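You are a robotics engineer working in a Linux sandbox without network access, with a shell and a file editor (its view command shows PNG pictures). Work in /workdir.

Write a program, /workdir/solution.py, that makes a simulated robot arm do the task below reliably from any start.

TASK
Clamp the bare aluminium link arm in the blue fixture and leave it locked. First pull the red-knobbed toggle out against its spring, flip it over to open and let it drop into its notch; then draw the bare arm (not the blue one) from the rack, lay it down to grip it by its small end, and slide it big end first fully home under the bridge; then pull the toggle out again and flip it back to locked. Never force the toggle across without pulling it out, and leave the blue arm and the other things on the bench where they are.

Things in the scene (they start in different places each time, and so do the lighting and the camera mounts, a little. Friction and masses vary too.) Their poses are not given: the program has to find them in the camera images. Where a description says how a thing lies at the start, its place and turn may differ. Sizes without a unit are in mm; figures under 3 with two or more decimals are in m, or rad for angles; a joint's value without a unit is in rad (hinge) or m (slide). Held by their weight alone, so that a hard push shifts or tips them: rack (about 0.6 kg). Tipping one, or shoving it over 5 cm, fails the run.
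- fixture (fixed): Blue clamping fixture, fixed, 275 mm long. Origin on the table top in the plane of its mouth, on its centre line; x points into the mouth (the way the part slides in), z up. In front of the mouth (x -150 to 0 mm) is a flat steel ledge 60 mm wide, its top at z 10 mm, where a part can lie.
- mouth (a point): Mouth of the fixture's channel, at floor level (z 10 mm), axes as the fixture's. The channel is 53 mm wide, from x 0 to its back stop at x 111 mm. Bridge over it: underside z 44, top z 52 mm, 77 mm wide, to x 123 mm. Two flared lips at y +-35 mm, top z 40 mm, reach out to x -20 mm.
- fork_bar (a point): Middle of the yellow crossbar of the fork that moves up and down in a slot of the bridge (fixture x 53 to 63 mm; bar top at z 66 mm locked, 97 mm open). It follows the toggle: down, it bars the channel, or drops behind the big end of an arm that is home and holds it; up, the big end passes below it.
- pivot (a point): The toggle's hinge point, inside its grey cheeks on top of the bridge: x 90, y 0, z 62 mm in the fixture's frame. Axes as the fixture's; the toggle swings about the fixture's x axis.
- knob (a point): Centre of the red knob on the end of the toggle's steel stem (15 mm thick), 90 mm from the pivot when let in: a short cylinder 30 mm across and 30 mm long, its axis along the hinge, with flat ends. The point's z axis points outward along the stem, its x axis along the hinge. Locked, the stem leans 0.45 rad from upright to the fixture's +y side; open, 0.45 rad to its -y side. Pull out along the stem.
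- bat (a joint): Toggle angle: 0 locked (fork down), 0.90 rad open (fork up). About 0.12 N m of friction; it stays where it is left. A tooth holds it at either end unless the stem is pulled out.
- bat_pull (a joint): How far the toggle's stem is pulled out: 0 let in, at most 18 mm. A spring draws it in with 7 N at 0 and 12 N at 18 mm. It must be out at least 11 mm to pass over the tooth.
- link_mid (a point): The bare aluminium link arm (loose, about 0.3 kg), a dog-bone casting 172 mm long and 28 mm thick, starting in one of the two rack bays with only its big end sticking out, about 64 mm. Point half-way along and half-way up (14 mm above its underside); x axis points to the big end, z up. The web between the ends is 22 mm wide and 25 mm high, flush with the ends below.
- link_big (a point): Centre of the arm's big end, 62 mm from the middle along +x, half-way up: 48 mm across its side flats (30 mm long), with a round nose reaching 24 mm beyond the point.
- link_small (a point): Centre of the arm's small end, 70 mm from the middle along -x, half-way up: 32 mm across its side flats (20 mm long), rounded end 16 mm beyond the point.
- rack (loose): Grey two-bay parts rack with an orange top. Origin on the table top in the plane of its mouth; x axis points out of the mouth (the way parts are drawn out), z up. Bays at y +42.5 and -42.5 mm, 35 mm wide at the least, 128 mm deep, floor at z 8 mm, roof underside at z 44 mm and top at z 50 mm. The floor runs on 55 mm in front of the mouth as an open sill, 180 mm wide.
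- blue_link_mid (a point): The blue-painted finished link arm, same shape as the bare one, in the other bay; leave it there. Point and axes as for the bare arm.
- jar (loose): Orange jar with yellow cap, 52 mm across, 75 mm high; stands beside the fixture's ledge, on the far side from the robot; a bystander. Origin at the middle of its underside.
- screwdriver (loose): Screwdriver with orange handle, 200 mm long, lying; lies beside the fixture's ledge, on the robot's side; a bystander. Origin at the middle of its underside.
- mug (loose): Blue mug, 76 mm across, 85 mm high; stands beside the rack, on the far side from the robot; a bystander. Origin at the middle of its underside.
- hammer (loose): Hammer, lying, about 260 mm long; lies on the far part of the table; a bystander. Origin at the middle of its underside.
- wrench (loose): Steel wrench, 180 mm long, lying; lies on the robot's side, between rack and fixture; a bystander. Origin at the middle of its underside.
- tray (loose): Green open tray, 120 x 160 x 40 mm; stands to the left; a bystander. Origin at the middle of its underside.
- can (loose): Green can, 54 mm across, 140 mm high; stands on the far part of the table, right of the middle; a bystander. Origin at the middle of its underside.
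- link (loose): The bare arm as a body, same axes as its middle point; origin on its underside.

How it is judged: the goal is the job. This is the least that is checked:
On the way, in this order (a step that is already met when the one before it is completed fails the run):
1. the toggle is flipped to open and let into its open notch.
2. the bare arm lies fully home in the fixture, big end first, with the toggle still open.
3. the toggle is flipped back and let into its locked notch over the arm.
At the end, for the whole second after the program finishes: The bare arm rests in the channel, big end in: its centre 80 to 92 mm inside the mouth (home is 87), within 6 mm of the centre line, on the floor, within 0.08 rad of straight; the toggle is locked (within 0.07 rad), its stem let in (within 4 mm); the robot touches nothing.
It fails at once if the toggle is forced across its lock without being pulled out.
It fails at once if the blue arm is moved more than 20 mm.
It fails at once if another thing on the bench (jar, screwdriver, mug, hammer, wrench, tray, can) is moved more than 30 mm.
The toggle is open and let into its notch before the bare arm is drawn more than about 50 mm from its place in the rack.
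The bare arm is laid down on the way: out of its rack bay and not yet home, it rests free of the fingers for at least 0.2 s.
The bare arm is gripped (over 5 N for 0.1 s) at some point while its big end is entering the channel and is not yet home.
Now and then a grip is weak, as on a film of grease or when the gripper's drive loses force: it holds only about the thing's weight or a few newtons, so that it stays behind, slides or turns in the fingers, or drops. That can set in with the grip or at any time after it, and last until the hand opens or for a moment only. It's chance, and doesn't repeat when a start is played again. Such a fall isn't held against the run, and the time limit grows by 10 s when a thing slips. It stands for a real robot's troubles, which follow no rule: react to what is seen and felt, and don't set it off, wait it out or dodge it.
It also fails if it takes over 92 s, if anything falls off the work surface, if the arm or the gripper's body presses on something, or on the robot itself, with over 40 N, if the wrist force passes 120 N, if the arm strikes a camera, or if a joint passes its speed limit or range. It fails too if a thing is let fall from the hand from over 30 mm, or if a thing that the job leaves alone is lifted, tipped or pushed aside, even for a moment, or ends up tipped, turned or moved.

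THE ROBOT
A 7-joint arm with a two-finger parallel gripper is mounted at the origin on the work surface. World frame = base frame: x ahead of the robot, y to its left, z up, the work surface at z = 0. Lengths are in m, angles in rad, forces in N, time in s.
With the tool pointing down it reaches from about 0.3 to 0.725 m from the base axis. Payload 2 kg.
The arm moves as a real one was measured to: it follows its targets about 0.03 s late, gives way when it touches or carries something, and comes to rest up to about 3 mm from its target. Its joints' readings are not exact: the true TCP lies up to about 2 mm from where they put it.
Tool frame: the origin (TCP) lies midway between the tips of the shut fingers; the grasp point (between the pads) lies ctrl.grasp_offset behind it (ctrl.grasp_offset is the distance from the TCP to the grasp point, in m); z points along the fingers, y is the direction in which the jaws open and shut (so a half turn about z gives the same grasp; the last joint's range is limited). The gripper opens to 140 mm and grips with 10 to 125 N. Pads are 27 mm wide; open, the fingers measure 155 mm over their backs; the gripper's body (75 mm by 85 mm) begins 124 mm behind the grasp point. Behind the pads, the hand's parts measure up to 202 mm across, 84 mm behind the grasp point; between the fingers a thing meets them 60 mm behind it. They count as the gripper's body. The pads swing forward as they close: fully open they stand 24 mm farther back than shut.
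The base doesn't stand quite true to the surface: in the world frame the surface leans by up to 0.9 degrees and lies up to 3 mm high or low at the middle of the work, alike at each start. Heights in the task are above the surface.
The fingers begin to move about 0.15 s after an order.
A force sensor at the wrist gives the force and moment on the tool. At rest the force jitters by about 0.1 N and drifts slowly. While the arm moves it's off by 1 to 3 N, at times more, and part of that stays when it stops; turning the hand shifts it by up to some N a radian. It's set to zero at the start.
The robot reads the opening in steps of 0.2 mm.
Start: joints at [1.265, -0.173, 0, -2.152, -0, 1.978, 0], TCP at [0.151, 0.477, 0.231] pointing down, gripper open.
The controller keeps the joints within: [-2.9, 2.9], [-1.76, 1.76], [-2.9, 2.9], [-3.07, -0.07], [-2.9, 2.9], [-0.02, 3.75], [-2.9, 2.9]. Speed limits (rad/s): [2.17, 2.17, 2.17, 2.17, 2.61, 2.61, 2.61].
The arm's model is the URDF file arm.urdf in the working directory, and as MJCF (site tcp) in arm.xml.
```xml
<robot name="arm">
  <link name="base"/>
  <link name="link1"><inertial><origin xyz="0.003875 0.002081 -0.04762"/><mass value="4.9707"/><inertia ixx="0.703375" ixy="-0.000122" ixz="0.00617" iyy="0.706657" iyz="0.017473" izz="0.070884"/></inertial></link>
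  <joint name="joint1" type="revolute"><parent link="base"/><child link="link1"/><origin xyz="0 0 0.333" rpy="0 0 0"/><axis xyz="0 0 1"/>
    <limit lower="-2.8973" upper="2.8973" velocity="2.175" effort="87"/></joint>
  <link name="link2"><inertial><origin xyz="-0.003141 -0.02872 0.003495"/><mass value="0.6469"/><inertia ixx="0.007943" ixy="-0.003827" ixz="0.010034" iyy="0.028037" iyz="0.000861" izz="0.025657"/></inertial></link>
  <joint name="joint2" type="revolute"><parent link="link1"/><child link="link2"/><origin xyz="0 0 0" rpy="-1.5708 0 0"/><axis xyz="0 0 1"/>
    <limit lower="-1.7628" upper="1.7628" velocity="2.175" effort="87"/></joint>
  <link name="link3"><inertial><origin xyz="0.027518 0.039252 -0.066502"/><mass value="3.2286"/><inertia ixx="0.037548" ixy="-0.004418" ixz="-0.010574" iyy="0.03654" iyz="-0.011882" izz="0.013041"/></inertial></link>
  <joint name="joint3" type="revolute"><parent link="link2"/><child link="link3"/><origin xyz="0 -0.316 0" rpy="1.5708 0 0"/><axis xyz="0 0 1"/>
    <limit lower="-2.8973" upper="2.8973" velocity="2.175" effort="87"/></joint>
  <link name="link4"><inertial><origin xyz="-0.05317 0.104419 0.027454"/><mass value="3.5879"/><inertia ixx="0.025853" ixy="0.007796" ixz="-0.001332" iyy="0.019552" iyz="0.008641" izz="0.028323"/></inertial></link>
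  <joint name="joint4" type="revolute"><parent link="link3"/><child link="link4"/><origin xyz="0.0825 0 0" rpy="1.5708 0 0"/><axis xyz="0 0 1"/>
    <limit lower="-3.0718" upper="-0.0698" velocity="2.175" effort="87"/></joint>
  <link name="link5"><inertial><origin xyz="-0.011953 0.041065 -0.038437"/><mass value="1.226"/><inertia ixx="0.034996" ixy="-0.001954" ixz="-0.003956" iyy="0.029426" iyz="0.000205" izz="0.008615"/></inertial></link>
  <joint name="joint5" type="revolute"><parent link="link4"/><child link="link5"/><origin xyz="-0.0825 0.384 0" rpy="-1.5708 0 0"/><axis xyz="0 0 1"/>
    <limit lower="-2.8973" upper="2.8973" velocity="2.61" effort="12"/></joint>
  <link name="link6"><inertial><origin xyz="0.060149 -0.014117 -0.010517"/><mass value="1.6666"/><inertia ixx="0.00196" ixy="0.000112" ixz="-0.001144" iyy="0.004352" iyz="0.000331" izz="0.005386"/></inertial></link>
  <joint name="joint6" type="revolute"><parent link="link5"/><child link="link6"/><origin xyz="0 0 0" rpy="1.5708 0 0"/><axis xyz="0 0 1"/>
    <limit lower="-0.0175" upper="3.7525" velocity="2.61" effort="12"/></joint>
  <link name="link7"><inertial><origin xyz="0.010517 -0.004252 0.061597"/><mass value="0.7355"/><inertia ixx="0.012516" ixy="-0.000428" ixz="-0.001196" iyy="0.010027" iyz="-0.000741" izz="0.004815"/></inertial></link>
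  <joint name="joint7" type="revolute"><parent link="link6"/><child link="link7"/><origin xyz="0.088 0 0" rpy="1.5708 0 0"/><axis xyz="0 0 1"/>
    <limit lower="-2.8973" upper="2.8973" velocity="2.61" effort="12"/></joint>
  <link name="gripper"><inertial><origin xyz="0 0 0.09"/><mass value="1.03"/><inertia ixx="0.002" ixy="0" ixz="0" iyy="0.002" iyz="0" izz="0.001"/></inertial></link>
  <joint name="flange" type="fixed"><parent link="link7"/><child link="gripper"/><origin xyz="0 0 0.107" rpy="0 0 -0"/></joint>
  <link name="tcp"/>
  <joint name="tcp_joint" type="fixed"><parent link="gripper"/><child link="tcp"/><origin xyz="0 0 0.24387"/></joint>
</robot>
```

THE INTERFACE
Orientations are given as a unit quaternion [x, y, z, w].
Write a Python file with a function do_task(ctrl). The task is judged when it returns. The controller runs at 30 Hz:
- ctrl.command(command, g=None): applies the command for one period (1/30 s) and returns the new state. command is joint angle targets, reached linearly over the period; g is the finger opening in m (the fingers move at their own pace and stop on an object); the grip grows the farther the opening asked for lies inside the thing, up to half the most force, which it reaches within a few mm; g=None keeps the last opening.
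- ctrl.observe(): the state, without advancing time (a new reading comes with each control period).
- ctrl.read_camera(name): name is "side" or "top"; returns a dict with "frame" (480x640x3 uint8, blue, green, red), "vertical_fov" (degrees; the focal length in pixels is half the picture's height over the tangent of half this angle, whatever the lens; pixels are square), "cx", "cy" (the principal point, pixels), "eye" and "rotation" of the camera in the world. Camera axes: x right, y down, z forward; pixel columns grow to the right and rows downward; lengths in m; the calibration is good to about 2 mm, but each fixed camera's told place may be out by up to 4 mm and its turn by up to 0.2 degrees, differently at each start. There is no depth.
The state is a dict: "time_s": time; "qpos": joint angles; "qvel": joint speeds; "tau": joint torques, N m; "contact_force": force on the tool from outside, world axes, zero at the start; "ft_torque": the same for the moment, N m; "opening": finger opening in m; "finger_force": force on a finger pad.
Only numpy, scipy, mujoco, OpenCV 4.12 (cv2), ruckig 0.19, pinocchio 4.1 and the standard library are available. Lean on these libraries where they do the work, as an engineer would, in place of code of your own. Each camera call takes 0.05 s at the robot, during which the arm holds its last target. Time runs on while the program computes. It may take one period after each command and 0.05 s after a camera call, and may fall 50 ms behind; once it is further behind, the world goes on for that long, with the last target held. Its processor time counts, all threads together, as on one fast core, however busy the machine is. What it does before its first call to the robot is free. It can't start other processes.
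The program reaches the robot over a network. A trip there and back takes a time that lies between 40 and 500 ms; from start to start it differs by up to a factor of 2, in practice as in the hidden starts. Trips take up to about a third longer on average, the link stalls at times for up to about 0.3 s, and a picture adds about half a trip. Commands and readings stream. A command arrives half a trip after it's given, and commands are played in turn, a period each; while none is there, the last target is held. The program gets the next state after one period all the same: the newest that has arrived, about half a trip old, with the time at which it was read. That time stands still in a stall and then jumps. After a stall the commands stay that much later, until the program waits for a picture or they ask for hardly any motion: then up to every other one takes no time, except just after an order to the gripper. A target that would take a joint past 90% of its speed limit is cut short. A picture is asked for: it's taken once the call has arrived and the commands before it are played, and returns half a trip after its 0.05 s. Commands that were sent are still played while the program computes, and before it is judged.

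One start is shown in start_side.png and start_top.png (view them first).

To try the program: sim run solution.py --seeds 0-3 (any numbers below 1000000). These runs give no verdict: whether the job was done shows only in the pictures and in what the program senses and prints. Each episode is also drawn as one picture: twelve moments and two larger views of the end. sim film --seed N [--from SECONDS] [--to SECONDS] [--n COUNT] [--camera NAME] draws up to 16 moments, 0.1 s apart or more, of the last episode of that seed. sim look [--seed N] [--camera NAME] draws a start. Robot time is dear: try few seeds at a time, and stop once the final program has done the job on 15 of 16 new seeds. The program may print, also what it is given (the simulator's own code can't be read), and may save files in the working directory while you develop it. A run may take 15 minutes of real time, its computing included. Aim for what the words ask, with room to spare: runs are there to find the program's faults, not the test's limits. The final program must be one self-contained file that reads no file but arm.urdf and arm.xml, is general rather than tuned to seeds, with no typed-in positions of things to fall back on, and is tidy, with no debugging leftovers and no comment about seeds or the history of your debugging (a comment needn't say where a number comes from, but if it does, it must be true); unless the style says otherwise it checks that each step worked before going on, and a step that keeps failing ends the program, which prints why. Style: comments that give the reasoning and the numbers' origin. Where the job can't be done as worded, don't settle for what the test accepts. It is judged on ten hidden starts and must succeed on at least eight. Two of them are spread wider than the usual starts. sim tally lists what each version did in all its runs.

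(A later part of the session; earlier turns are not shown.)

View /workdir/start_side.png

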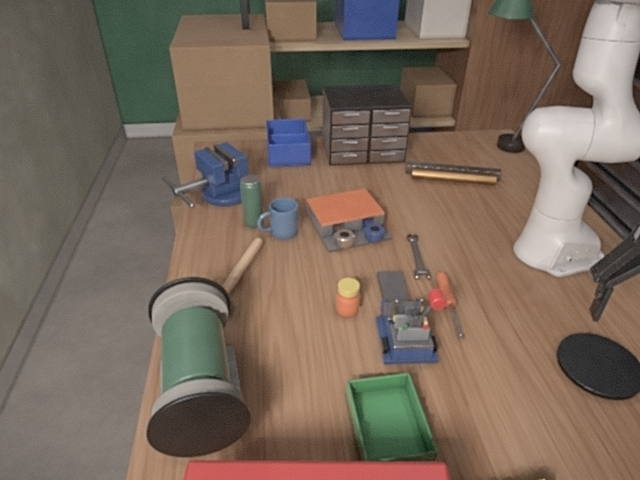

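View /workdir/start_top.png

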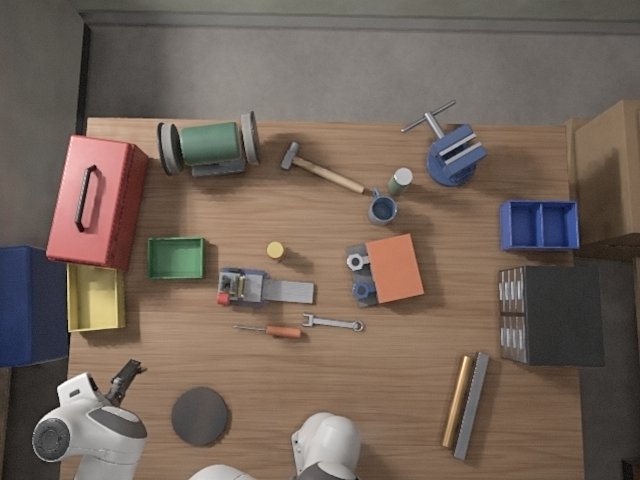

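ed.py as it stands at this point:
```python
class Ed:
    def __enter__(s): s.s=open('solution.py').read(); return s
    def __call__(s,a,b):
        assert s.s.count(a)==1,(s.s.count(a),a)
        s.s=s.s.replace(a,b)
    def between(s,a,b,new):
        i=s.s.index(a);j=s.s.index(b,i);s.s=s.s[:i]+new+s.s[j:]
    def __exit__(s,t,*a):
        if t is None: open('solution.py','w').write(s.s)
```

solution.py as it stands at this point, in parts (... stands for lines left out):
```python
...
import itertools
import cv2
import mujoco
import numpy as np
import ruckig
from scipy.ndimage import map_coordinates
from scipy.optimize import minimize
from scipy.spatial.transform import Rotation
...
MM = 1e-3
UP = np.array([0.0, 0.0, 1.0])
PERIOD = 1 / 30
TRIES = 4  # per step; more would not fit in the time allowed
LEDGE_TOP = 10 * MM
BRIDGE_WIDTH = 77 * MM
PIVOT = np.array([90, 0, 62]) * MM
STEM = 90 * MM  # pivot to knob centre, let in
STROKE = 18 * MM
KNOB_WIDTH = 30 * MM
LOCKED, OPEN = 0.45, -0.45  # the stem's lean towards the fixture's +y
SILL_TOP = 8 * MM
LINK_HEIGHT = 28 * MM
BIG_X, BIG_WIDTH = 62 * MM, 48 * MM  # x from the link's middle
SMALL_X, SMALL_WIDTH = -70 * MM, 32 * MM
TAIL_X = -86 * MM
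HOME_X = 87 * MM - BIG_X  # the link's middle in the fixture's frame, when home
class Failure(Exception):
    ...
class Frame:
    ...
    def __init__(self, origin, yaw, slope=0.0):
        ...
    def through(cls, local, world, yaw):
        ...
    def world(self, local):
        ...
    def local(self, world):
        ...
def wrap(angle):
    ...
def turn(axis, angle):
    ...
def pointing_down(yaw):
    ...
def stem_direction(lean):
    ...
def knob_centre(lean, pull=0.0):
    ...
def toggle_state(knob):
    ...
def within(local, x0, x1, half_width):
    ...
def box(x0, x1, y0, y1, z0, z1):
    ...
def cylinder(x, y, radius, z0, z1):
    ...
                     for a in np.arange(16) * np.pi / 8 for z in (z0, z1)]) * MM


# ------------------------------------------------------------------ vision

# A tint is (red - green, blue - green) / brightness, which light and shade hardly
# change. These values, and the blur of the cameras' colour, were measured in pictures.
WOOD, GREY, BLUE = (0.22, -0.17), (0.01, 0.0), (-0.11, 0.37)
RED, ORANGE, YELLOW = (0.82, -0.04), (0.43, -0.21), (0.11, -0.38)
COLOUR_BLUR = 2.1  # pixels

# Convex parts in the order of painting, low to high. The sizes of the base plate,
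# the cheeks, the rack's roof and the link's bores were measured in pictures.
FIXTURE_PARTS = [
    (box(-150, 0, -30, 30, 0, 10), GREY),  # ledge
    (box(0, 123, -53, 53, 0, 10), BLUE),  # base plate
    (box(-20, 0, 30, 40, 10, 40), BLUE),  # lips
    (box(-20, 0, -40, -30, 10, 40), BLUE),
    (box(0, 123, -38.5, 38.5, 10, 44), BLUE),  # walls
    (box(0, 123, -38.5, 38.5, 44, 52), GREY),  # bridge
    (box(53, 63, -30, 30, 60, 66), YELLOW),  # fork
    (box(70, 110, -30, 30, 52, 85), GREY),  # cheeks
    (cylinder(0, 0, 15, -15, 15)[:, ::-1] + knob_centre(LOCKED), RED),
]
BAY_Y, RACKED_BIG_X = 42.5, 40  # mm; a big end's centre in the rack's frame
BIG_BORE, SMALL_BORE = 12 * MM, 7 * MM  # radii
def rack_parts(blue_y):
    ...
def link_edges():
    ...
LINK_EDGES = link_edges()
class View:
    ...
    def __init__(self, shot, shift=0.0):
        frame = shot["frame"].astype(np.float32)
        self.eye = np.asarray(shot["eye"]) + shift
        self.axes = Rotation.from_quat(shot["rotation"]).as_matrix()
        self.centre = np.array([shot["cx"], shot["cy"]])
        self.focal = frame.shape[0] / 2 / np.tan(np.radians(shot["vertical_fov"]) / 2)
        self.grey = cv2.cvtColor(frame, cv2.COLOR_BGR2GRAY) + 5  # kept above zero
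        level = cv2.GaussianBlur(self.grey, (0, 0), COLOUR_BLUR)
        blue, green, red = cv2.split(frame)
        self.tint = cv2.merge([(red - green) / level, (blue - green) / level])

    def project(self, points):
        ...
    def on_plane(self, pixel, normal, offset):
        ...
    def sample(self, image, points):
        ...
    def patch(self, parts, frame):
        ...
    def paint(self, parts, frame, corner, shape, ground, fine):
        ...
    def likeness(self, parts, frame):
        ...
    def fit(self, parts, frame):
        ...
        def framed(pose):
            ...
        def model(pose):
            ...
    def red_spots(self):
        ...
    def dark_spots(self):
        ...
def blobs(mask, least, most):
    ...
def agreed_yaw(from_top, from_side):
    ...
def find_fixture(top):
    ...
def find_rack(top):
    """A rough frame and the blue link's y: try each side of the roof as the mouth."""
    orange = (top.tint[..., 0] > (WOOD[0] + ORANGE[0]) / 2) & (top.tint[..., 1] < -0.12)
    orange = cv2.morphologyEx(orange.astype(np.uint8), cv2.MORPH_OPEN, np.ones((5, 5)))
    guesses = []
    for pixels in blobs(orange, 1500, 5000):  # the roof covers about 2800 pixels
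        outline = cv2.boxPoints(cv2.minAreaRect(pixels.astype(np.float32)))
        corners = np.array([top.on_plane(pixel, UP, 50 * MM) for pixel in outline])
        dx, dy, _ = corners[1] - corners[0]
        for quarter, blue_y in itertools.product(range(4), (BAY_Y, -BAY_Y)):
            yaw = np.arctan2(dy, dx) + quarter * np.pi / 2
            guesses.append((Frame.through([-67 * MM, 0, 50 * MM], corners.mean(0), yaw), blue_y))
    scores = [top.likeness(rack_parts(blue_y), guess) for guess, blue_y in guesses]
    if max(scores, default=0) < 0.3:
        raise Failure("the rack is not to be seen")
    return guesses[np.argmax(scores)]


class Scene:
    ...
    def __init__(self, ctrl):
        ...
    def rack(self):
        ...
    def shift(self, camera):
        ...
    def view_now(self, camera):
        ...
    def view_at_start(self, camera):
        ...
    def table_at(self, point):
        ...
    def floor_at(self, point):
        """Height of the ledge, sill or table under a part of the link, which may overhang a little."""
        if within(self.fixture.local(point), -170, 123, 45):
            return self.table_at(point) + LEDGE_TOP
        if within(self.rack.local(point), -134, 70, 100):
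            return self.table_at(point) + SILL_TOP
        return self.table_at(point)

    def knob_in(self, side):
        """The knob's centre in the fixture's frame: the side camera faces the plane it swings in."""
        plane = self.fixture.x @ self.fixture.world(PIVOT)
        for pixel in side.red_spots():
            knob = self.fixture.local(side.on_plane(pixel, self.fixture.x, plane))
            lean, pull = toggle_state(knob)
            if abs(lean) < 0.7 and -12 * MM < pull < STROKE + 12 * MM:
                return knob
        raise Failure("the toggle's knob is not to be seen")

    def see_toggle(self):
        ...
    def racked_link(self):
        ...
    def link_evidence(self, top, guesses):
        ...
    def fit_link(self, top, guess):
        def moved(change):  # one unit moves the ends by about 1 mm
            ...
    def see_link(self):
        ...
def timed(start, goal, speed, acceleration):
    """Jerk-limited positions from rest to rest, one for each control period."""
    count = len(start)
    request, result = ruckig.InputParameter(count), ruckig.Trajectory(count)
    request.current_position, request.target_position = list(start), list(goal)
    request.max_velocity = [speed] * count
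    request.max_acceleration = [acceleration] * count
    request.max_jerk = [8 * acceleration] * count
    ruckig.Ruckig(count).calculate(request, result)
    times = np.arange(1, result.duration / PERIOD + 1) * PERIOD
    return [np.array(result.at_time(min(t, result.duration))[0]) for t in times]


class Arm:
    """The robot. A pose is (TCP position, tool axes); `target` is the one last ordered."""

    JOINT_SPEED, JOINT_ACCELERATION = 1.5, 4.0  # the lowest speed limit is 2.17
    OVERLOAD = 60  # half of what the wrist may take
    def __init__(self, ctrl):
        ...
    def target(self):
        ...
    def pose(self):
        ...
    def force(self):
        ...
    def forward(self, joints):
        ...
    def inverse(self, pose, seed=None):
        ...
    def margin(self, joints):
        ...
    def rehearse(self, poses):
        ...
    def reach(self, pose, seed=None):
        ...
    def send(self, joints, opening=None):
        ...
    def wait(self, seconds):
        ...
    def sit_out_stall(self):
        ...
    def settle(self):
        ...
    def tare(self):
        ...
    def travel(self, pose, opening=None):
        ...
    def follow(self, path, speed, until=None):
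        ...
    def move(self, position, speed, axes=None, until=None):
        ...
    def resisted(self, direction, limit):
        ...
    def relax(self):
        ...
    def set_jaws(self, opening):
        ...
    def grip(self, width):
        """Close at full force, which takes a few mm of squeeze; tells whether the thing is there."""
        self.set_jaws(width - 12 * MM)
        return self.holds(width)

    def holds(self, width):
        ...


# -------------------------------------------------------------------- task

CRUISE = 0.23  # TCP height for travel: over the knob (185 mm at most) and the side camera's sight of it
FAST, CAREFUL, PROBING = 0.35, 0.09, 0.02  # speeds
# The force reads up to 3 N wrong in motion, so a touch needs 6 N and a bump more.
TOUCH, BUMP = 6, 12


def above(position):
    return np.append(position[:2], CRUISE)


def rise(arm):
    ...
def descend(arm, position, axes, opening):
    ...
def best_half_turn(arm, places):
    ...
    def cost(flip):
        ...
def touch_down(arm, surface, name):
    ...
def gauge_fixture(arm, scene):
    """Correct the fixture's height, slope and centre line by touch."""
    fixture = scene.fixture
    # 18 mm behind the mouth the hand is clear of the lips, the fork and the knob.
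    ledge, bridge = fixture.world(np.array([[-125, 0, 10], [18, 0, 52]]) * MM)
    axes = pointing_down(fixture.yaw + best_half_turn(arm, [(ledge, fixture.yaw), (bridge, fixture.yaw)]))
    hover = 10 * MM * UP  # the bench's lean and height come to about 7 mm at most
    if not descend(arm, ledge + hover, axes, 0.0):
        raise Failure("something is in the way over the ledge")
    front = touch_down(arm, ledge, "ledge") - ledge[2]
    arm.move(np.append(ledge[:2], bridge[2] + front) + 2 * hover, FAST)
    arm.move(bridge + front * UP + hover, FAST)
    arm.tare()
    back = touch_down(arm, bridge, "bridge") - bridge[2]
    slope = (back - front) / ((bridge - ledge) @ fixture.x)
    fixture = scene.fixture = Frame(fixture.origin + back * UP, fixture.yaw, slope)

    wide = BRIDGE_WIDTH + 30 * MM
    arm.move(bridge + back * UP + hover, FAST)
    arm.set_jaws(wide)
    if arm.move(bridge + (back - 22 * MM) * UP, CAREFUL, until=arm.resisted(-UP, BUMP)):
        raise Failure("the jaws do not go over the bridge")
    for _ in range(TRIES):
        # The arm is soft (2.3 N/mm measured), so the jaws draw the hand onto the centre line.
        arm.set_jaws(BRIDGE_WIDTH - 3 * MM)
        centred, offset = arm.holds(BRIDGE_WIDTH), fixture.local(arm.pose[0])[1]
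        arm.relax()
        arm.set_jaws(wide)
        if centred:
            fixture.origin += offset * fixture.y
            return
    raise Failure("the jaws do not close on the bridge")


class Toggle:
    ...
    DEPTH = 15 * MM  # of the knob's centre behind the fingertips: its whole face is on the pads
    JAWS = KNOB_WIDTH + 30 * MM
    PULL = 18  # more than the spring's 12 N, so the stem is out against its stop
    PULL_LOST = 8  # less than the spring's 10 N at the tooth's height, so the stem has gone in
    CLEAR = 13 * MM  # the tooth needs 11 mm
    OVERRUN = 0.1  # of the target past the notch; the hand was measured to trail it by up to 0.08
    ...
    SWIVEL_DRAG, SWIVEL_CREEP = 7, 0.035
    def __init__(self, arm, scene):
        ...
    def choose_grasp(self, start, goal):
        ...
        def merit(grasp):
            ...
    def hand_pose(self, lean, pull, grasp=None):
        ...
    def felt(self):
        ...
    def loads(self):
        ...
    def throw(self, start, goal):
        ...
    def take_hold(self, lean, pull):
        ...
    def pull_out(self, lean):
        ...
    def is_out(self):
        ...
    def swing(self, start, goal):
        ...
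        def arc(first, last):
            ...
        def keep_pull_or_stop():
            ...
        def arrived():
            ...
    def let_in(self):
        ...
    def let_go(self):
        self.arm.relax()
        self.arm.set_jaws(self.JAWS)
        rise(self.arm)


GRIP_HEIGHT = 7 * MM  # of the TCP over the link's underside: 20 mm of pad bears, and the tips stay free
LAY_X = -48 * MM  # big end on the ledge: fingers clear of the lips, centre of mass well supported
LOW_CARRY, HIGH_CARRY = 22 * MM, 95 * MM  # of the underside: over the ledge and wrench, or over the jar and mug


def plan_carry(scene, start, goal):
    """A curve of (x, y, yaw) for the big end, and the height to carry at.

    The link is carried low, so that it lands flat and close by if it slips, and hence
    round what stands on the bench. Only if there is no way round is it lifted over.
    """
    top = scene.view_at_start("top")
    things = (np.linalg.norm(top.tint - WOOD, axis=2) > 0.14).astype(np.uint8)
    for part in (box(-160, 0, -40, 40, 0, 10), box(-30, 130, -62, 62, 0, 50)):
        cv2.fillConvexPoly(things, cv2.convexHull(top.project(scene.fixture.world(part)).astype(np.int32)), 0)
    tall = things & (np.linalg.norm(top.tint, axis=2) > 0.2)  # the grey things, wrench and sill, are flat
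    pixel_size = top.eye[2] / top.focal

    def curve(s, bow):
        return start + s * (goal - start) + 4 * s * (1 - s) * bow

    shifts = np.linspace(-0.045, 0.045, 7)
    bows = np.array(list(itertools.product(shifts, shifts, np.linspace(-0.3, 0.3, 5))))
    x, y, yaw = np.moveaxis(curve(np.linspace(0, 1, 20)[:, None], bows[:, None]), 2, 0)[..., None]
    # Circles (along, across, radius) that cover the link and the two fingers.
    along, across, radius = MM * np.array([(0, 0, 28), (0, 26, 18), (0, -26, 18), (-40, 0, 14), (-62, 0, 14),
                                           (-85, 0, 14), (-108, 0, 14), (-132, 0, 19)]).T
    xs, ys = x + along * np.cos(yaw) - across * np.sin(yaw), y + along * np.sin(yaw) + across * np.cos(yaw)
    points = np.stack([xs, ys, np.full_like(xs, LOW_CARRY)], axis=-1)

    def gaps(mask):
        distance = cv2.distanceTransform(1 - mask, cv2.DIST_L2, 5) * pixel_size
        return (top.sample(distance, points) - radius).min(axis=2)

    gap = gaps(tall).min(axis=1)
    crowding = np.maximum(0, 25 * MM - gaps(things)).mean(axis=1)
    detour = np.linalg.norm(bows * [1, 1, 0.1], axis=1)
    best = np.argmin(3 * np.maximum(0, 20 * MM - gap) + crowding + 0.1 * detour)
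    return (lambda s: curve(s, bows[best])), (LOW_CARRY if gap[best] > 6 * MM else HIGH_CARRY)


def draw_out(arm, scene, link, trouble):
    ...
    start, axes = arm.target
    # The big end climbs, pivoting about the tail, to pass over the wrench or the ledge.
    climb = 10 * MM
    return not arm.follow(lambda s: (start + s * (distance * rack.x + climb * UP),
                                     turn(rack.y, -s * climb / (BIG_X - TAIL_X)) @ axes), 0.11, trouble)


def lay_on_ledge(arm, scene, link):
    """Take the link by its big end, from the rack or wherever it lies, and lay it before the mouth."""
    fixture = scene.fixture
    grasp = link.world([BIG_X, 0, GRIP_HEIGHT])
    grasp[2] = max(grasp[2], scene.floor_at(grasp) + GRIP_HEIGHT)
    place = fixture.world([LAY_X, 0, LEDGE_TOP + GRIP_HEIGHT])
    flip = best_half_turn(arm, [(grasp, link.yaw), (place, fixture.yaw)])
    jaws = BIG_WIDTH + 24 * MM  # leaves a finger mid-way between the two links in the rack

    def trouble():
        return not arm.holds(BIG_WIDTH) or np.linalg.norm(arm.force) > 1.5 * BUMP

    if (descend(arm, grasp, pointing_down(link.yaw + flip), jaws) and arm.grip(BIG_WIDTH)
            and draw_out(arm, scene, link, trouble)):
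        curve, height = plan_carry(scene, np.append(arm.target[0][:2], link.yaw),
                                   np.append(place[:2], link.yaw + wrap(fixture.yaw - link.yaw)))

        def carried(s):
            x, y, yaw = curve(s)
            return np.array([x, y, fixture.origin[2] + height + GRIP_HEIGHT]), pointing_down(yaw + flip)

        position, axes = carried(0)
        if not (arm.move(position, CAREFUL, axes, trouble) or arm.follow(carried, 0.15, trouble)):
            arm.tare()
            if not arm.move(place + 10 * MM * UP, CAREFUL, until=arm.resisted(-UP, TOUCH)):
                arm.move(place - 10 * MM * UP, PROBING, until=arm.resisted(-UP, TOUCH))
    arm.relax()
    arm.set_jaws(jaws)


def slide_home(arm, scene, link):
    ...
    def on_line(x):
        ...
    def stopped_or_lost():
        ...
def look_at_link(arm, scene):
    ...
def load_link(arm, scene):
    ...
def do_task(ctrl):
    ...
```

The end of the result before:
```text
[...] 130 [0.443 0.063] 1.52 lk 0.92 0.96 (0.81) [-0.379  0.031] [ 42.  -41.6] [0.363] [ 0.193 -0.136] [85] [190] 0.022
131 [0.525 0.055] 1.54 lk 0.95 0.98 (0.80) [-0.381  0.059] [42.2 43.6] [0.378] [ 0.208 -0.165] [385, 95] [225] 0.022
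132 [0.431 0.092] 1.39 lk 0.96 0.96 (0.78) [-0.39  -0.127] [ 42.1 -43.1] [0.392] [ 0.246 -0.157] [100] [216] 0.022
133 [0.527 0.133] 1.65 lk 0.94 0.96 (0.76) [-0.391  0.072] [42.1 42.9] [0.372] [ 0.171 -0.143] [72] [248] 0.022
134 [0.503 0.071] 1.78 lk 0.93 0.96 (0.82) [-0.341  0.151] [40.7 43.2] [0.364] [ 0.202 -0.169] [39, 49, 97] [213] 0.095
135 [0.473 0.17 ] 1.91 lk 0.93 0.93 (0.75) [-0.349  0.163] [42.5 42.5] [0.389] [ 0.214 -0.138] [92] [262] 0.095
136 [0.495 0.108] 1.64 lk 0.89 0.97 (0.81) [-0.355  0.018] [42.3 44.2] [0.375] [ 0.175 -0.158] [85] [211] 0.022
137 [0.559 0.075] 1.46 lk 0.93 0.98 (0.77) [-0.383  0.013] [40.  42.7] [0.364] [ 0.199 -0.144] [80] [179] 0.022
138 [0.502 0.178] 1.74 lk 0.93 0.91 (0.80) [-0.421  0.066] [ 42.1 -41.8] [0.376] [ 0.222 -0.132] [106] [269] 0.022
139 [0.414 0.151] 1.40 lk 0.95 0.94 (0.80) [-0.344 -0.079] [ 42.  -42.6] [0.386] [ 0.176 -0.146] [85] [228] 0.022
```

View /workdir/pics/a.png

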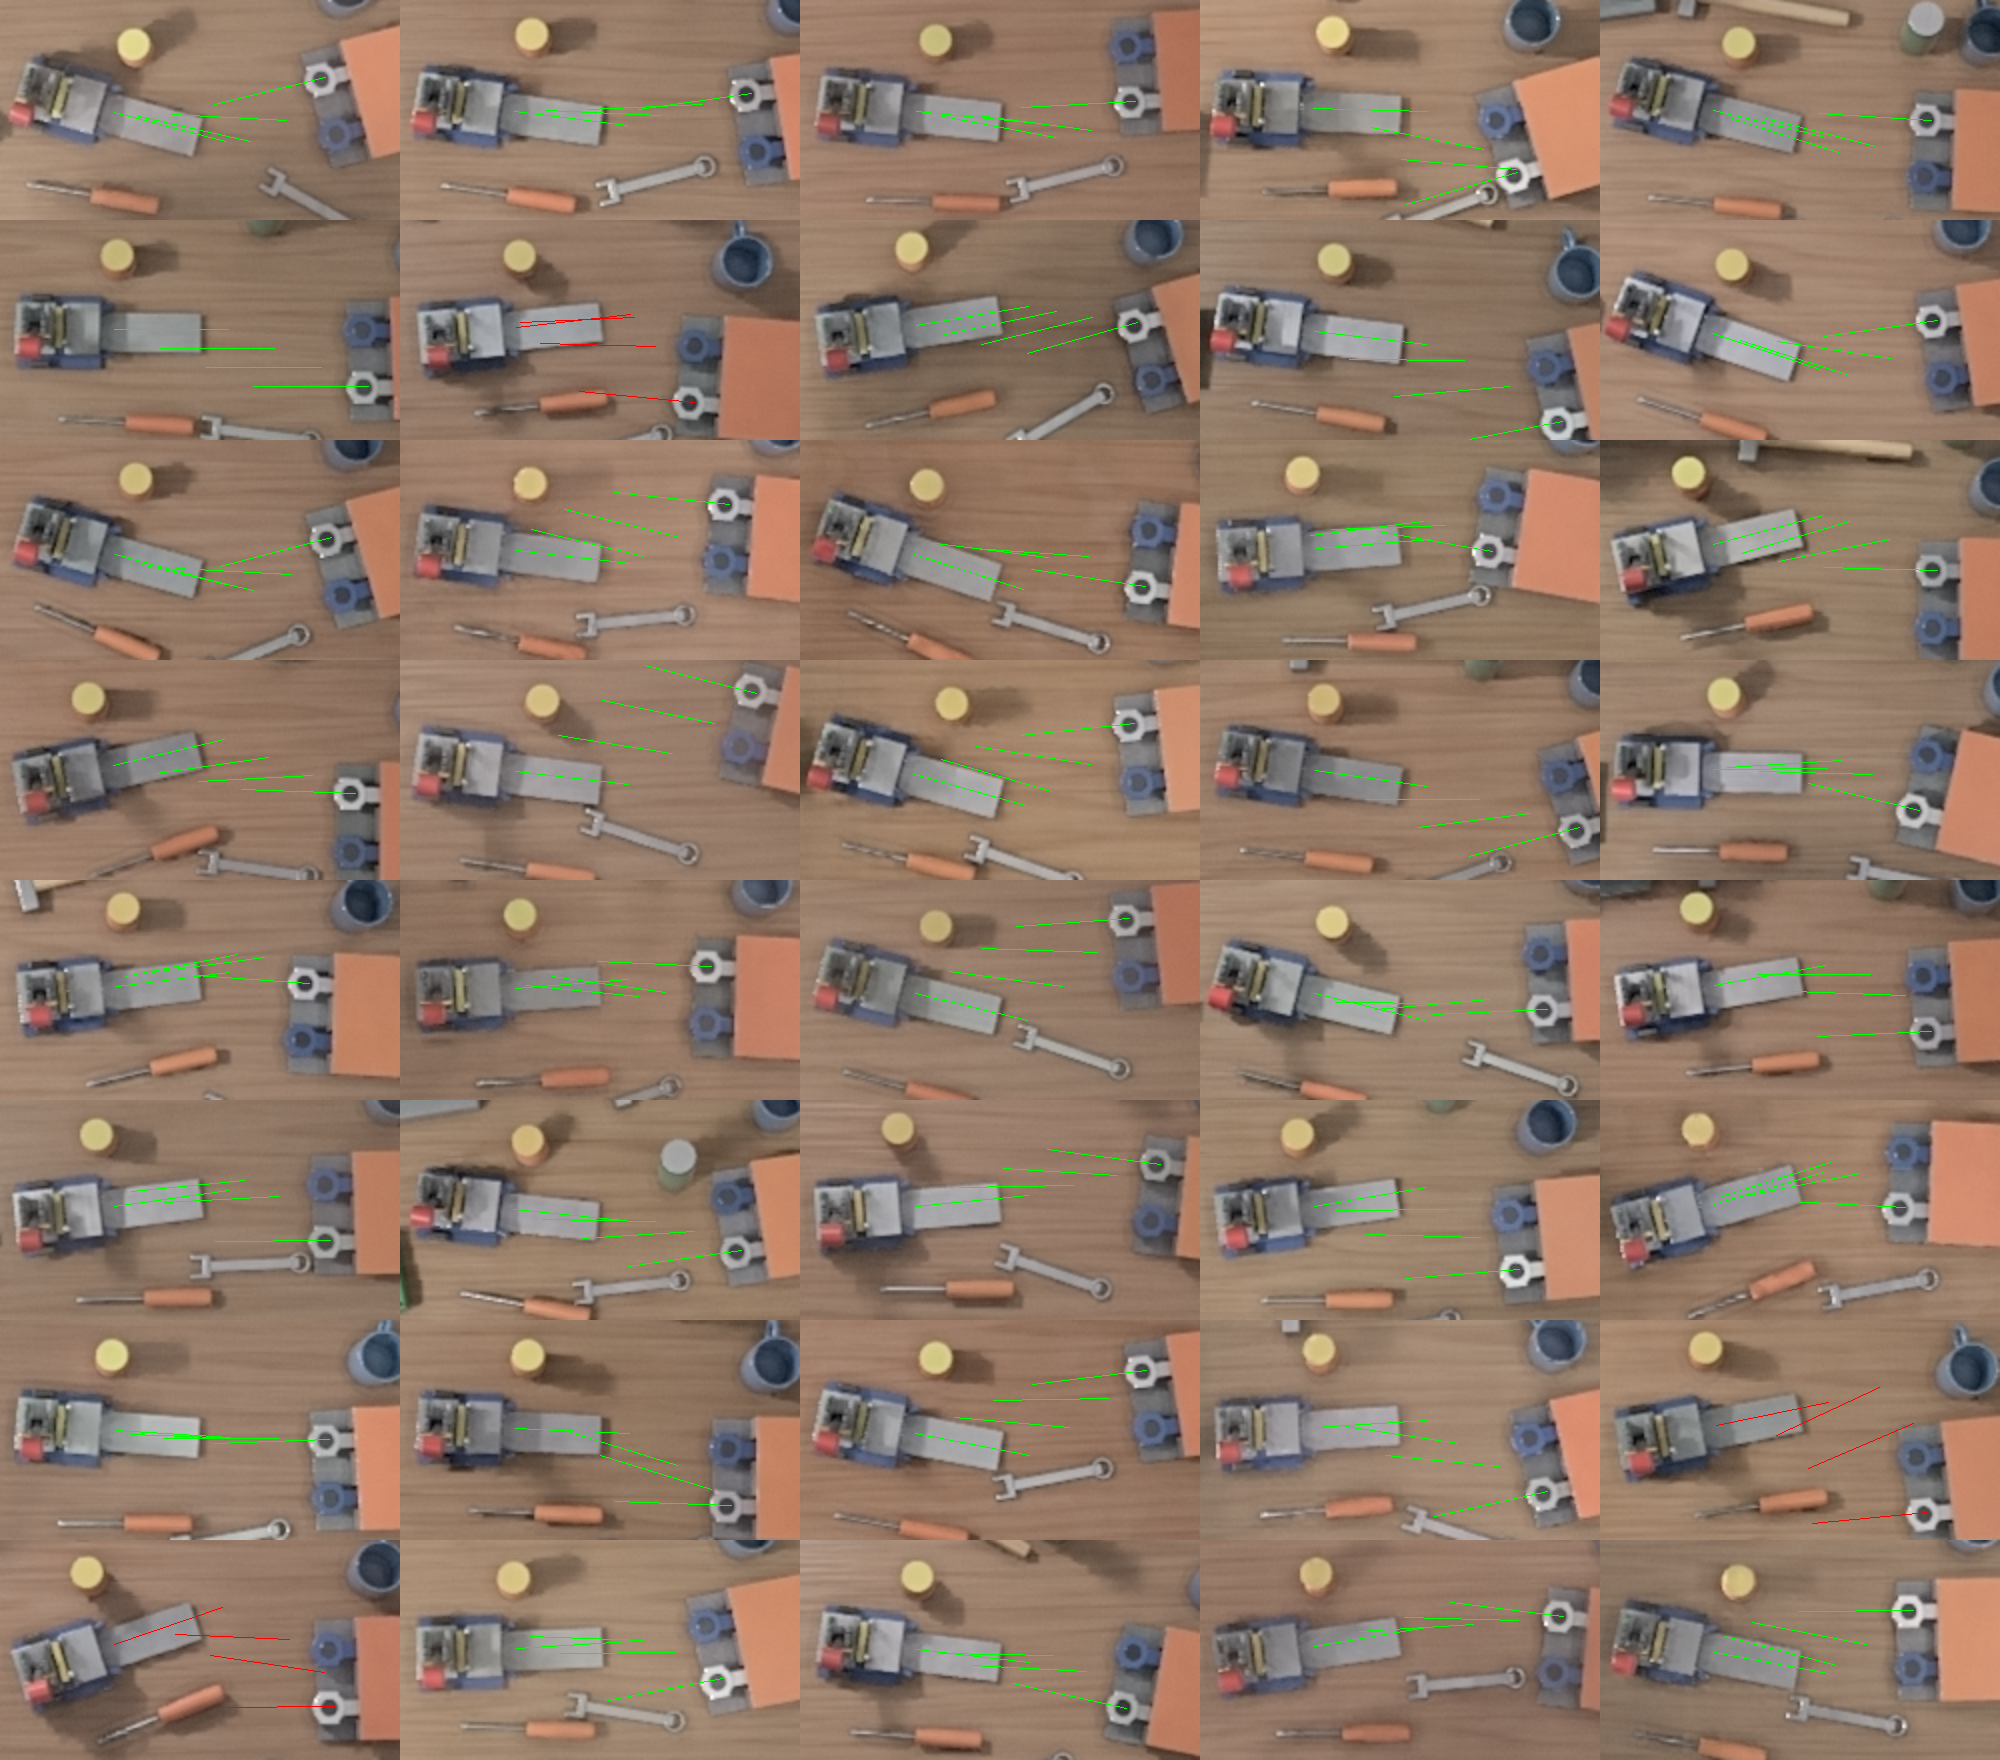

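```bash
cd /workdir; python3 - <<'E'
from ed import Ed
with Ed() as r:
    r("(0.22, -0.17)","(0.2, -0.15)")
    r('''(blue - green) / level])
''','''(blue - green) / level])
        self.wood = np.median(self.tint[160:400:4, 160:480:4], axis=(0, 1))  # the bench fills the middle
''')
    r("(top.tint[..., 0] > (WOOD[0] + ORANGE[0]) / 2) & (top.tint[..., 1] < -0.12)","(top.tint[..., 0] > top.wood[0] + (ORANGE[0] - WOOD[0]) / 2) & (top.tint[..., 1] < -0.1)")
    r('''    def knob_in(self''','''    def clearances(self, points):
        """Distances seen from above, from points to any thing but the fixture and to any tall thing."""
        top = self.view_at_start("top")
        things = (np.linalg.norm(top.tint - top.wood, axis=2) > 0.11).astype(np.uint8)
        for part in (box(-160, 0, -40, 40, 0, 10), box(-30, 130, -62, 62, 0, 50)):
            cv2.fillConvexPoly(things, cv2.convexHull(top.project(self.fixture.world(part)).astype(np.int32)), 0)
        things = cv2.morphologyEx(things, cv2.MORPH_OPEN, np.ones((3, 3)))
        tall = things & (np.linalg.norm(top.tint, axis=2) > 0.2)  # the grey things, wrench and sill, are flat
        pixel_size = top.eye[2] / top.focal
        return [top.sample(cv2.distanceTransform(1 - mask, cv2.DIST_L2, 5), points) * pixel_size
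                for mask in (things, tall)]

    def knob_in(self''')
    r.between("def plan_carry","def lay_on_ledge",'''def room_for_link(scene, poses):
    """Gaps to any thing and to any tall thing, for (x, y, yaw) poses of the big end in the hand."""
    # Circles (along, across, radius) that cover the link and the two fingers.
    along, across, radius = MM * np.array([(0, 0, 28), (0, 26, 18), (0, -26, 18), (-40, 0, 14), (-62, 0, 14),
                                           (-85, 0, 14), (-108, 0, 14), (-132, 0, 19)]).T
    x, y, yaw = np.moveaxis(poses, -1, 0)[..., None]
    xs, ys = x + along * np.cos(yaw) - across * np.sin(yaw), y + along * np.sin(yaw) + across * np.cos(yaw)
    points = np.stack([xs, ys, np.full_like(xs, LOW_CARRY)], axis=-1)
    return [(distance - radius).min(axis=-1) for distance in scene.clearances(points)]


def plan_carry(scene, start, goal):
    """A curve of (x, y, yaw) for the big end, and the height to carry at.

    The link is carried low, so that it lands flat and close by if it slips, and hence
    round what stands on the bench. Only if there is no way round is it lifted over.
    """
    def curve(s, bow):
        return start + s * (goal - start) + 4 * s * (1 - s) * bow

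    shifts = np.linspace(-45 * MM, 45 * MM, 7)
    bows = np.array(list(itertools.product(shifts, shifts, np.linspace(-0.3, 0.3, 5))))
    to_any, to_tall = room_for_link(scene, curve(np.linspace(0, 1, 20)[:, None], bows[:, None]))
    # Keeping off tall things matters most, then not passing over flat ones, then a short way.
    crowding = 10 * np.maximum(0, 20 * MM - to_tall) + np.maximum(0, 25 * MM - to_any)
    best = np.argmin(crowding.mean(axis=1) + 0.1 * np.linalg.norm(bows * [1, 1, 0.1], axis=1))
    return (lambda s: curve(s, bows[best])), (LOW_CARRY if to_tall[best].min() > SAFE_GAP else HIGH_CARRY)


def draw_out(arm, scene, link):
    """Draw the held link out of its bay, if it is in one. Returns whether that went well."""
    rack = scene.rack
    tail = link.world([TAIL_X, 0, 0])
    if not within(rack.local(tail), -134, 10, 91):
        return True
    depth = -rack.local(tail)[0]
    # The pads can slide 28 mm along the flats before the opening shows it, so the tail is
    # drawn a bit more than that clear. The big end climbs 10 mm, over the wrench or the ledge.
    distance, pitch = depth + 32 * MM, 0.07
    track = arm.target[0] + np.outer(np.linspace(0.5, 1, 8) * distance, rack.x) + 10 * MM * rack.x
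    if scene.clearances(track)[1].min() < 40 * MM + SAFE_GAP:  # 40 mm covers the nose and the fingers
        # The screwdriver's handle may lie in the way: stop sooner, and climb 30 mm. The pitch
        # grows as the length left in the bay shrinks, so it uses only 5 mm of the headroom.
        distance, pitch = depth + 14 * MM, 0.21

    lift = 3.5 * MM * UP  # the bay has 8 mm of headroom, and the arm sags by 1.5 mm
    arm.move(arm.target[0] + lift, CAREFUL)
    start, axes = arm.target

    def drawn(s):
        tipped = turn(rack.y, -s * pitch)
        return tail + lift + s * distance * rack.x + tipped @ (start - tail - lift), tipped @ axes

    return not arm.follow(drawn, 0.11, lambda: not arm.holds(BIG_WIDTH) or np.linalg.norm(arm.force) > SNAG)


def set_down(arm, scene):
    """Lower the held link until it is felt to rest."""
    position, _ = arm.target
    rest = np.append(position[:2], scene.floor_at(position) + GRIP_HEIGHT)
    arm.tare()
    if position[2] > rest[2] + 8 * MM:
        # Firmly at first, to press level a link that has swung down in the pads.
        arm.move(rest + 6 * MM * UP, CAREFUL, until=arm.resisted(-UP, SNAG))
    arm.move(rest - 12 * MM * UP, PROBING, until=arm.resisted(-UP, TOUCH))


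''')
    r("# of the underside: over the ledge and wrench, or over the jar and mug\n","# of the underside: over the ledge and wrench, or over the jar and mug\nSAFE_GAP = 6 * MM  # two pixels of the top camera\n")
    r("TOUCH, BUMP = 6, 12","TOUCH, BUMP, SNAG = 6, 12, 18")
    r('''    def trouble():
        return not arm.holds(BIG_WIDTH) or np.linalg.norm(arm.force) > 1.5 * BUMP
''','''    def dropped():
        return arm.state["opening"] < BIG_WIDTH - arm.SQUEEZE + MM

    def trouble():
        return dropped() or np.linalg.norm(arm.force) > SNAG
''')
    r("draw_out(arm, scene, link, trouble)):","draw_out(arm, scene, link)):")
    r.between("        if not (arm.move(position, CAREFUL, axes, trouble)","    arm.relax()\n    arm.set_jaws(jaws)\n\n\ndef slide_home",'''        if not arm.move(position, CAREFUL, axes, trouble):
            arm.follow(carried, 0.15, trouble)
        if not dropped():
            set_down(arm, scene)
''')
    r("    OVERLOAD = 60","    SQUEEZE = 12 * MM  # ordered inside a thing's width: well past what gives the full grip\n    OVERLOAD = 60")
    r("Close at full force, which takes a few mm of squeeze; tells","Close firmly on a thing this wide; tells")
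    r("width - 12 * MM","width - self.SQUEEZE")
E
cat solution.py dbg_tail.py > dbg.py; sim run dbg.py --seeds 4,5,103,106,126,135 > out.txt; grep -v -e relax -e take_hold -e pull_out -e gauge out.txt
```

```text
seed 4: ran (67.83 s, 0.49 s of it while the program computed)
  peaks (forces smoothed over 0.04 s; joint_speed as a share of its limit): {'wrist_N': 24.07, 'joint_speed': 0.72}
  printed:
    15.8 grip True | tcp [ 90.7  36.1 128.4] F [1.2 1.1 0.4] jaw 27.7 64
    19.9 swing None | tcp [ 90.8 -38.9 149.3] F [  1.9  16.8 -13.7] jaw 27.7 63 [-0.4515  0.0202] [19.6 -9.2]
    20.9 let_in None | tcp [ 91.  -29.6 132.8] F [ 0.1 -3.5 14. ] jaw 27.7 67 [-0.4373  0.0014] [-14.2  -2.7]
    22.6 see_toggle [-0.4683, -0.0012] | tcp [ 91.1 -28.9 232.5] F [-0.   0.   4.5] jaw 60.1 0
    26.6 grip True | tcp [-315.6  -10.1   15.5] F [-0.7 -0.2 -1.6] jaw 45.0 65
    28.5 draw_out True | tcp [-180.9  -40.4   26.9] F [ 0.5 -0.2 -2.2] jaw 45.0 65
    28.5 plan_carry [0.022] | tcp [-180.9  -40.4   26.9] F [ 0.5 -0.2 -2.2] jaw 45.0 65
    35.5 see_link [-111.     0.1   10. ] 0.004 | tcp [225.2 140.9 225.2] F [-0.  -0.   2.4] jaw 72.0 0
    39.6 grip True | tcp [-180.7   -0.3   19.4] F [ 0.4 -0.7  0.8] jaw 28.8 63
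    44.1 slide_home False | tcp [-34.2   0.1  17.9] F [ 0.3 -0.6 -0.6] jaw 56.0 0
    46.3 see_link [21.5 -0.7 10. ] -0.023 | tcp [225.4 141.  225.3] F [-0.  -0.5 -0.1] jaw 56.0 0
    link at x 22, y -1 mm from the mouth; gripping it again
    50.1 grip True | tcp [-48.2   0.4  18.1] F [-0.5  0.  -0.9] jaw 29.0 64
    52.9 slide_home True | tcp [-44.8   0.1  17.9] F [ 0.  -0.2  0.5] jaw 56.0 0
    55.0 see_link [25.2  1.6 10. ] 0.011 | tcp [225.3 141.2 225.4] F [-0.  -0.6 -0. ] jaw 56.0 0
    59.3 grip True | tcp [ 90.7 -28.6 132.1] F [ 1.3 -0.1  0.5] jaw 27.7 63
    63.6 swing None | tcp [ 89.6  44.7 143.4] F [  3.2 -15.5 -15.4] jaw 27.7 63 [0.4589 0.0172] [20.7  7. ]
    64.5 let_in None | tcp [ 89.9  36.2 127. ] F [0.1 0.6 9.9] jaw 27.7 66 [ 0.4533 -0.0013] [-9.2  3.8]
    66.1 see_toggle [0.4516, -0.0002] | tcp [ 90.4  36.1 230. ] F [ 0.4 -0.   1.6] jaw 60.1 0
    done: the link is home and the toggle is locked
    KEY 217034 fixture [0.4271 0.1249 0.0011] 1.57 shift [1.7 1.2 1.1] rack [-365.7  -41.2   -0. ] -0.226 -42.5
seed 5: ran (61.25 s, 0.38 s of it while the program computed)
  peaks (forces smoothed over 0.04 s; joint_speed as a share of its limit): {'wrist_N': 30.52, 'joint_speed': 0.74}
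  printed:
    15.2 grip True | tcp [ 91.2  35.6 128.3] F [1.6 3.5 1.8] jaw 27.7 64
    19.9 swing None | tcp [ 91.  -42.7 147.5] F [  0.9  17.8 -13.6] jaw 27.7 63 [-0.4586  0.0205] [ 20. -10.]
    21.0 let_in None | tcp [ 91.1 -31.1 131.9] F [-0.7  0.5  5.3] jaw 27.7 65 [-0.4147  0.0015] [-4.7 -2.6]
    22.9 see_toggle [-0.4106, -0.0021] | tcp [ 92.3 -29.9 230.8] F [0.1 0.3 1.2] jaw 60.1 0
    26.6 grip True | tcp [-314.6  161.7   15. ] F [1.5 1.1 8.5] jaw 45.0 66
    28.4 draw_out True | tcp [-197.3  148.6   47.3] F [ 0.1 -0.5 -2.8] jaw 45.0 65
    28.4 plan_carry [0.095] | tcp [-197.3  148.6   47.3] F [ 0.1 -0.5 -2.8] jaw 45.0 65
    38.0 see_link [-109.9    0.5   10. ] 0.013 | tcp [265.  158.3 225.2] F [1.1 0.3 3.3] jaw 72.0 0
    41.8 grip True | tcp [-179.9   -0.6   19.3] F [-0.1 -0.3 -0.1] jaw 28.8 63
    46.4 slide_home True | tcp [-42.1  -0.3  18.3] F [ 0. -0.  0.] jaw 56.0 0
    48.6 see_link [25.   0.1 10. ] -0.010 | tcp [263.6 157.3 224.9] F [ 0.5 -0.2  0.1] jaw 56.0 0
    52.7 grip True | tcp [ 90.6 -32.3 129.2] F [-0.   0.3 -0.5] jaw 27.7 64
    57.0 swing None | tcp [ 89.8  38.2 145.1] F [ -0.2 -19.3 -15.7] jaw 27.7 63 [0.4335 0.0165] [22.4 10.9]
    57.9 let_in None | tcp [ 89.8  29.5 129. ] F [-0.6 -4.9 -1.6] jaw 27.7 65 [ 0.4211 -0.0018] [3.5 3.8]
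    59.6 see_toggle [0.449, -0.0001] | tcp [ 90.2  30.  229.7] F [ 0.1 -0.4  1.4] jaw 60.1 0
    done: the link is home and the toggle is locked
    KEY 490133 fixture [0.5254 0.129  0.001 ] 1.86 shift [-1.1 -0.7  1. ] rack [-358.9  124.1   -0. ] -0.115 -42.5
seed 103: ran (60.7 s, 0.38 s of it while the program computed)
  peaks (forces smoothed over 0.04 s; joint_speed as a share of its limit): {'wrist_N': 26.87, 'joint_speed': 0.73}
  printed:
    16.7 grip True | tcp [ 87.1  27.  135.3] F [-3.2  1.6  0.6] jaw 27.4 63
    21.3 swing None | tcp [ 89.8 -47.  146.4] F [-0.2 14.2 -9.1] jaw 27.4 64 [-0.4333  0.0194] [14.2 -9.1]
    22.4 let_in None | tcp [ 89.3 -37.5 129.8] F [-1.3  3.8  5. ] jaw 27.4 65 [-0.411   0.0003] [-3.  -5.4]
    24.2 see_toggle [-0.4664, -0.0002] | tcp [ 89.7 -36.2 232.9] F [0.2 0.2 3.7] jaw 60.1 0
    27.6 grip True | tcp [-318.3   87.4   15.2] F [ 0.6  1.5 -3.1] jaw 45.0 65
    29.4 draw_out True | tcp [-209.1  124.8   48.2] F [-0.4  0.5 -3. ] jaw 45.0 65
    29.4 plan_carry [0.022] | tcp [-209.1  124.8   48.2] F [-0.4  0.5 -3. ] jaw 45.0 65
    36.8 see_link [-112.3    1.4   10. ] 0.003 | tcp [167.6 260.9 226.1] F [0.1 0.7 2.2] jaw 72.0 0
    40.7 grip True | tcp [-182.2    0.9   19.2] F [-0.2  0.1  0.7] jaw 28.8 63
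    45.6 slide_home True | tcp [-45.3  -0.5  19.2] F [-0.2  0.1  0.3] jaw 56.0 0
    47.9 see_link [25.3  0.9 10. ] 0.009 | tcp [166.7 259.8 225.6] F [-0.1  0.3  0.2] jaw 56.0 0
    52.3 grip True | tcp [ 89.  -34.6 128.4] F [-1.3  1.   0. ] jaw 27.7 64
    56.3 swing None | tcp [ 88.7  37.4 146. ] F [  3.2 -15.9 -15.7] jaw 27.7 63 [0.4431 0.0168] [21.   7.6]
    57.2 let_in None | tcp [ 88.6  28.9 129.6] F [-0.5  1.5  5.6] jaw 27.7 66 [ 0.4368 -0.0017] [-5.7  1. ]
    59.0 see_toggle [0.4503, -0.0001] | tcp [ 89.8  28.5 227.9] F [ 0.3 -0.4  0.1] jaw 60.1 0
    done: the link is home and the toggle is locked
    KEY 787207 fixture [0.5125 0.1856 0.0017] 1.52 shift [-2.1 -8.4  1.7] rack [-344.3   33.6    0. ] 0.329 -42.5
seed 106: ran (62.84 s, 0.39 s of it while the program computed)
  peaks (forces smoothed over 0.04 s; joint_speed as a share of its limit): {'wrist_N': 24.46, 'joint_speed': 1.01}
  printed:
    16.1 grip True | tcp [ 92.2  33.4 129.6] F [3.  2.  1.7] jaw 27.7 65
    20.6 swing None | tcp [ 91.4 -40.7 148.6] F [  1.8  19.7 -13.7] jaw 27.4 65 [-0.4544  0.0206] [ 21.  -11.7]
    21.5 let_in None | tcp [ 91.7 -31.3 132.3] F [ 0.7 -1.1 12.4] jaw 27.4 69 [-0.4371  0.0019] [-11.7  -4.2]
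    23.4 see_toggle [-0.4622, 0.0004] | tcp [ 92.2 -30.1 231.2] F [ 0.3 -0.1  1.6] jaw 60.1 0
    27.5 grip True | tcp [-263.9  137.2   15.4] F [ 0.1 -0.4 -1.6] jaw 45.2 65
    29.3 draw_out True | tcp [-153.3  115.1   47.2] F [ 1.1 -0.8 -3. ] jaw 45.2 65
    29.3 plan_carry [0.095] | tcp [-153.3  115.1   47.2] F [ 1.1 -0.8 -3. ] jaw 45.2 65
    38.7 see_link [-110.     0.2   10. ] 0.015 | tcp [254.4 139.9 226.6] F [1.3 0.1 3.1] jaw 72.0 0
    42.6 grip True | tcp [-180.    -1.1   19.4] F [-0.5 -0.5 -0.4] jaw 28.8 63
    47.2 slide_home True | tcp [-45.2  -0.8  19.1] F [0.1 0.2 0.3] jaw 56.0 0
    49.4 see_link [-54.4  69.    0. ] 1.694 | tcp [253.5 139.6 226.5] F [ 0.1 -0.2 -0.2] jaw 56.0 0
    53.8 grip True | tcp [ 91.3 -30.4 130.5] F [1.3 0.2 0.3] jaw 27.7 64
    58.6 swing None | tcp [ 89.7  42.6 143.8] F [  1.1 -17.1 -15.4] jaw 27.7 63 [0.4583 0.017 ] [21.3  8.5]
    59.4 let_in None | tcp [ 89.8  34.  127.4] F [-0.1  3.7 11.9] jaw 27.7 66 [ 0.4525 -0.0014] [-12.3   1.9]
    61.1 see_toggle [0.4467, 0.0002] | tcp [ 90.2  34.3 230.8] F [ 0.1 -0.2  1.6] jaw 60.1 0
    done: the link is home and the toggle is locked
    KEY 385095 fixture [0.503  0.0501 0.    ] 1.65 shift [-1.4  2.1  0. ] rack [-313.9  104.4    0. ] -0.204 -42.5
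seed 126: ran (60.76 s, 0.49 s of it while the program computed)
  peaks (forces smoothed over 0.04 s; joint_speed as a share of its limit): {'wrist_N': 25.48, 'joint_speed': 0.72}
  printed:
    16.8 grip True | tcp [ 91.3  27.2 135. ] F [ 2.5 -0.9 -0.6] jaw 27.4 66
    21.2 swing None | tcp [ 92.  -47.3 146. ] F [  0.8  14.  -11.5] jaw 27.4 65 [-0.4375  0.0192] [16.4 -7.8]
    22.4 let_in None | tcp [ 91.9 -37.5 129.4] F [-1.   1.8  4.3] jaw 27.4 67 [-0.4128 -0.0001] [-3.2 -3.4]
    24.2 see_toggle [-0.4626, -0.0001] | tcp [ 91.6 -36.3 231.7] F [ 0.6 -0.1  1.7] jaw 60.1 0
    27.9 grip True | tcp [-365.4   26.8   15. ] F [ 1.4  2.1 11.6] jaw 45.0 67
    29.8 draw_out True | tcp [-231.8   62.2   26.5] F [ 1.  -0.1 -3.3] jaw 45.0 65
    29.8 plan_carry [0.022] | tcp [-231.8   62.2   26.5] F [ 1.  -0.1 -3.3] jaw 45.0 65
    37.6 see_link [-109.4    1.5   10. ] -0.002 | tcp [103.3 366.5 224.6] F [0.1 0.3 2.7] jaw 72.0 0
    41.4 grip True | tcp [-179.4    1.3   19.2] F [-0.2 -0.3  0.5] jaw 28.8 63
    45.9 slide_home True | tcp [-46.4  -0.4  19.2] F [-0.6  0.2 -0.1] jaw 56.0 0
    48.0 see_link [23.7  1.2 10. ] 0.018 | tcp [103.7 366.2 224. ] F [ 0.2  0.1 -0.6] jaw 56.0 0
    52.3 grip True | tcp [ 91.4 -38.6 127.9] F [1.8 0.1 0. ] jaw 27.7 66
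    56.5 swing None | tcp [ 88.7  33.7 150.2] F [  4.  -16.4 -14.8] jaw 27.7 63 [0.4352 0.0177] [20.4  8.6]
    57.4 let_in None | tcp [ 88.7  25.5 133.8] F [0.3 1.7 6.7] jaw 27.7 67 [ 0.43   -0.0008] [-6.8  1.3]
    59.1 see_toggle [0.4489, -0.0] | tcp [ 90.3  25.1 229.6] F [ 0.7 -0.8  0.6] jaw 60.1 0
    done: the link is home and the toggle is locked
    KEY 320615 fixture [0.6193 0.2178 0.0022] 1.45 shift [-1.8  0.1  2.2] rack [-395.3  -25.2   -0. ] 0.260 -42.5
seed 135: ran (60.98 s, 0.3 s of it while the program computed)
  peaks (forces smoothed over 0.04 s; joint_speed as a share of its limit): {'wrist_N': 24.17, 'joint_speed': 0.75}
  printed:
    15.5 grip True | tcp [ 90.5  33.7 129. ] F [ 0.8 -0.5 -0.9] jaw 27.7 62
    19.4 swing None | tcp [ 90.4 -40.7 148.3] F [  1.1  16.3 -13.4] jaw 27.7 63 [-0.4527  0.0203] [19.2 -8.8]
    20.4 let_in None | tcp [ 90.4 -31.1 131.9] F [0.  0.6 5. ] jaw 27.7 65 [-0.4329  0.0015] [-4.2 -2.6]
    22.2 see_toggle [-0.4375, -0.0015] | tcp [ 91.4 -29.9 231.1] F [0.  0.4 1.8] jaw 60.1 0
    26.4 grip True | tcp [-293.7  189.5   15. ] F [-0.1  0.2  0.4] jaw 45.0 66
    28.2 draw_out True | tcp [-184.5  153.5   47.7] F [ 0.1 -0.7 -2.3] jaw 45.0 65
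    28.2 plan_carry [0.095] | tcp [-184.5  153.5   47.7] F [ 0.1 -0.7 -2.3] jaw 45.0 65
    37.2 see_link [-109.3    0.2   10. ] 0.002 | tcp [255.3 131.3 224.9] F [-1.4 -0.3  3.4] jaw 72.0 0
    41.1 grip True | tcp [-179.3    0.    19.3] F [0.1 0.1 0.4] jaw 28.8 63
    45.8 slide_home True | tcp [-45.2  -0.7  19.1] F [-0.   0.1 -0.1] jaw 56.0 0
    48.0 see_link [24.7 -0.9 10. ] -0.009 | tcp [256.4 131.9 225.1] F [-0.8 -0.6  0.2] jaw 56.0 0
    52.3 grip True | tcp [ 90.3 -30.4 130.5] F [-0.1 -0.6  1.2] jaw 27.9 63
    56.6 swing None | tcp [ 89.8  42.  143.7] F [  0.3 -14.  -16.9] jaw 27.7 63 [0.4502 0.0167] [21.3  5.2]
    57.5 let_in None | tcp [ 89.9  33.5 127.4] F [-1.3  1.4  5.2] jaw 27.7 65 [ 0.4451 -0.0017] [-5.3  1. ]
    59.2 see_toggle [0.446, 0.0002] | tcp [ 90.1  34.1 229.4] F [-0.2 -0.1  1.7] jaw 60.1 0
    done: the link is home and the toggle is locked
    KEY 520133 fixture [0.478  0.1569 0.0014] 1.89 shift [0.2 4.  1.4] rack [-347.3  162.2    0. ] -0.321 -42.5
seed 4 drawn, picture: /workdir/pics/film_18_4.png
seed 5 drawn, picture: /workdir/pics/film_18_5.png
seed 103 drawn, picture: /workdir/pics/film_18_103.png
seed 106 drawn, picture: /workdir/pics/film_18_106.png
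seed 126 drawn, picture: /workdir/pics/film_18_126.png
seed 135 drawn, picture: /workdir/pics/film_18_135.png
6 run
```

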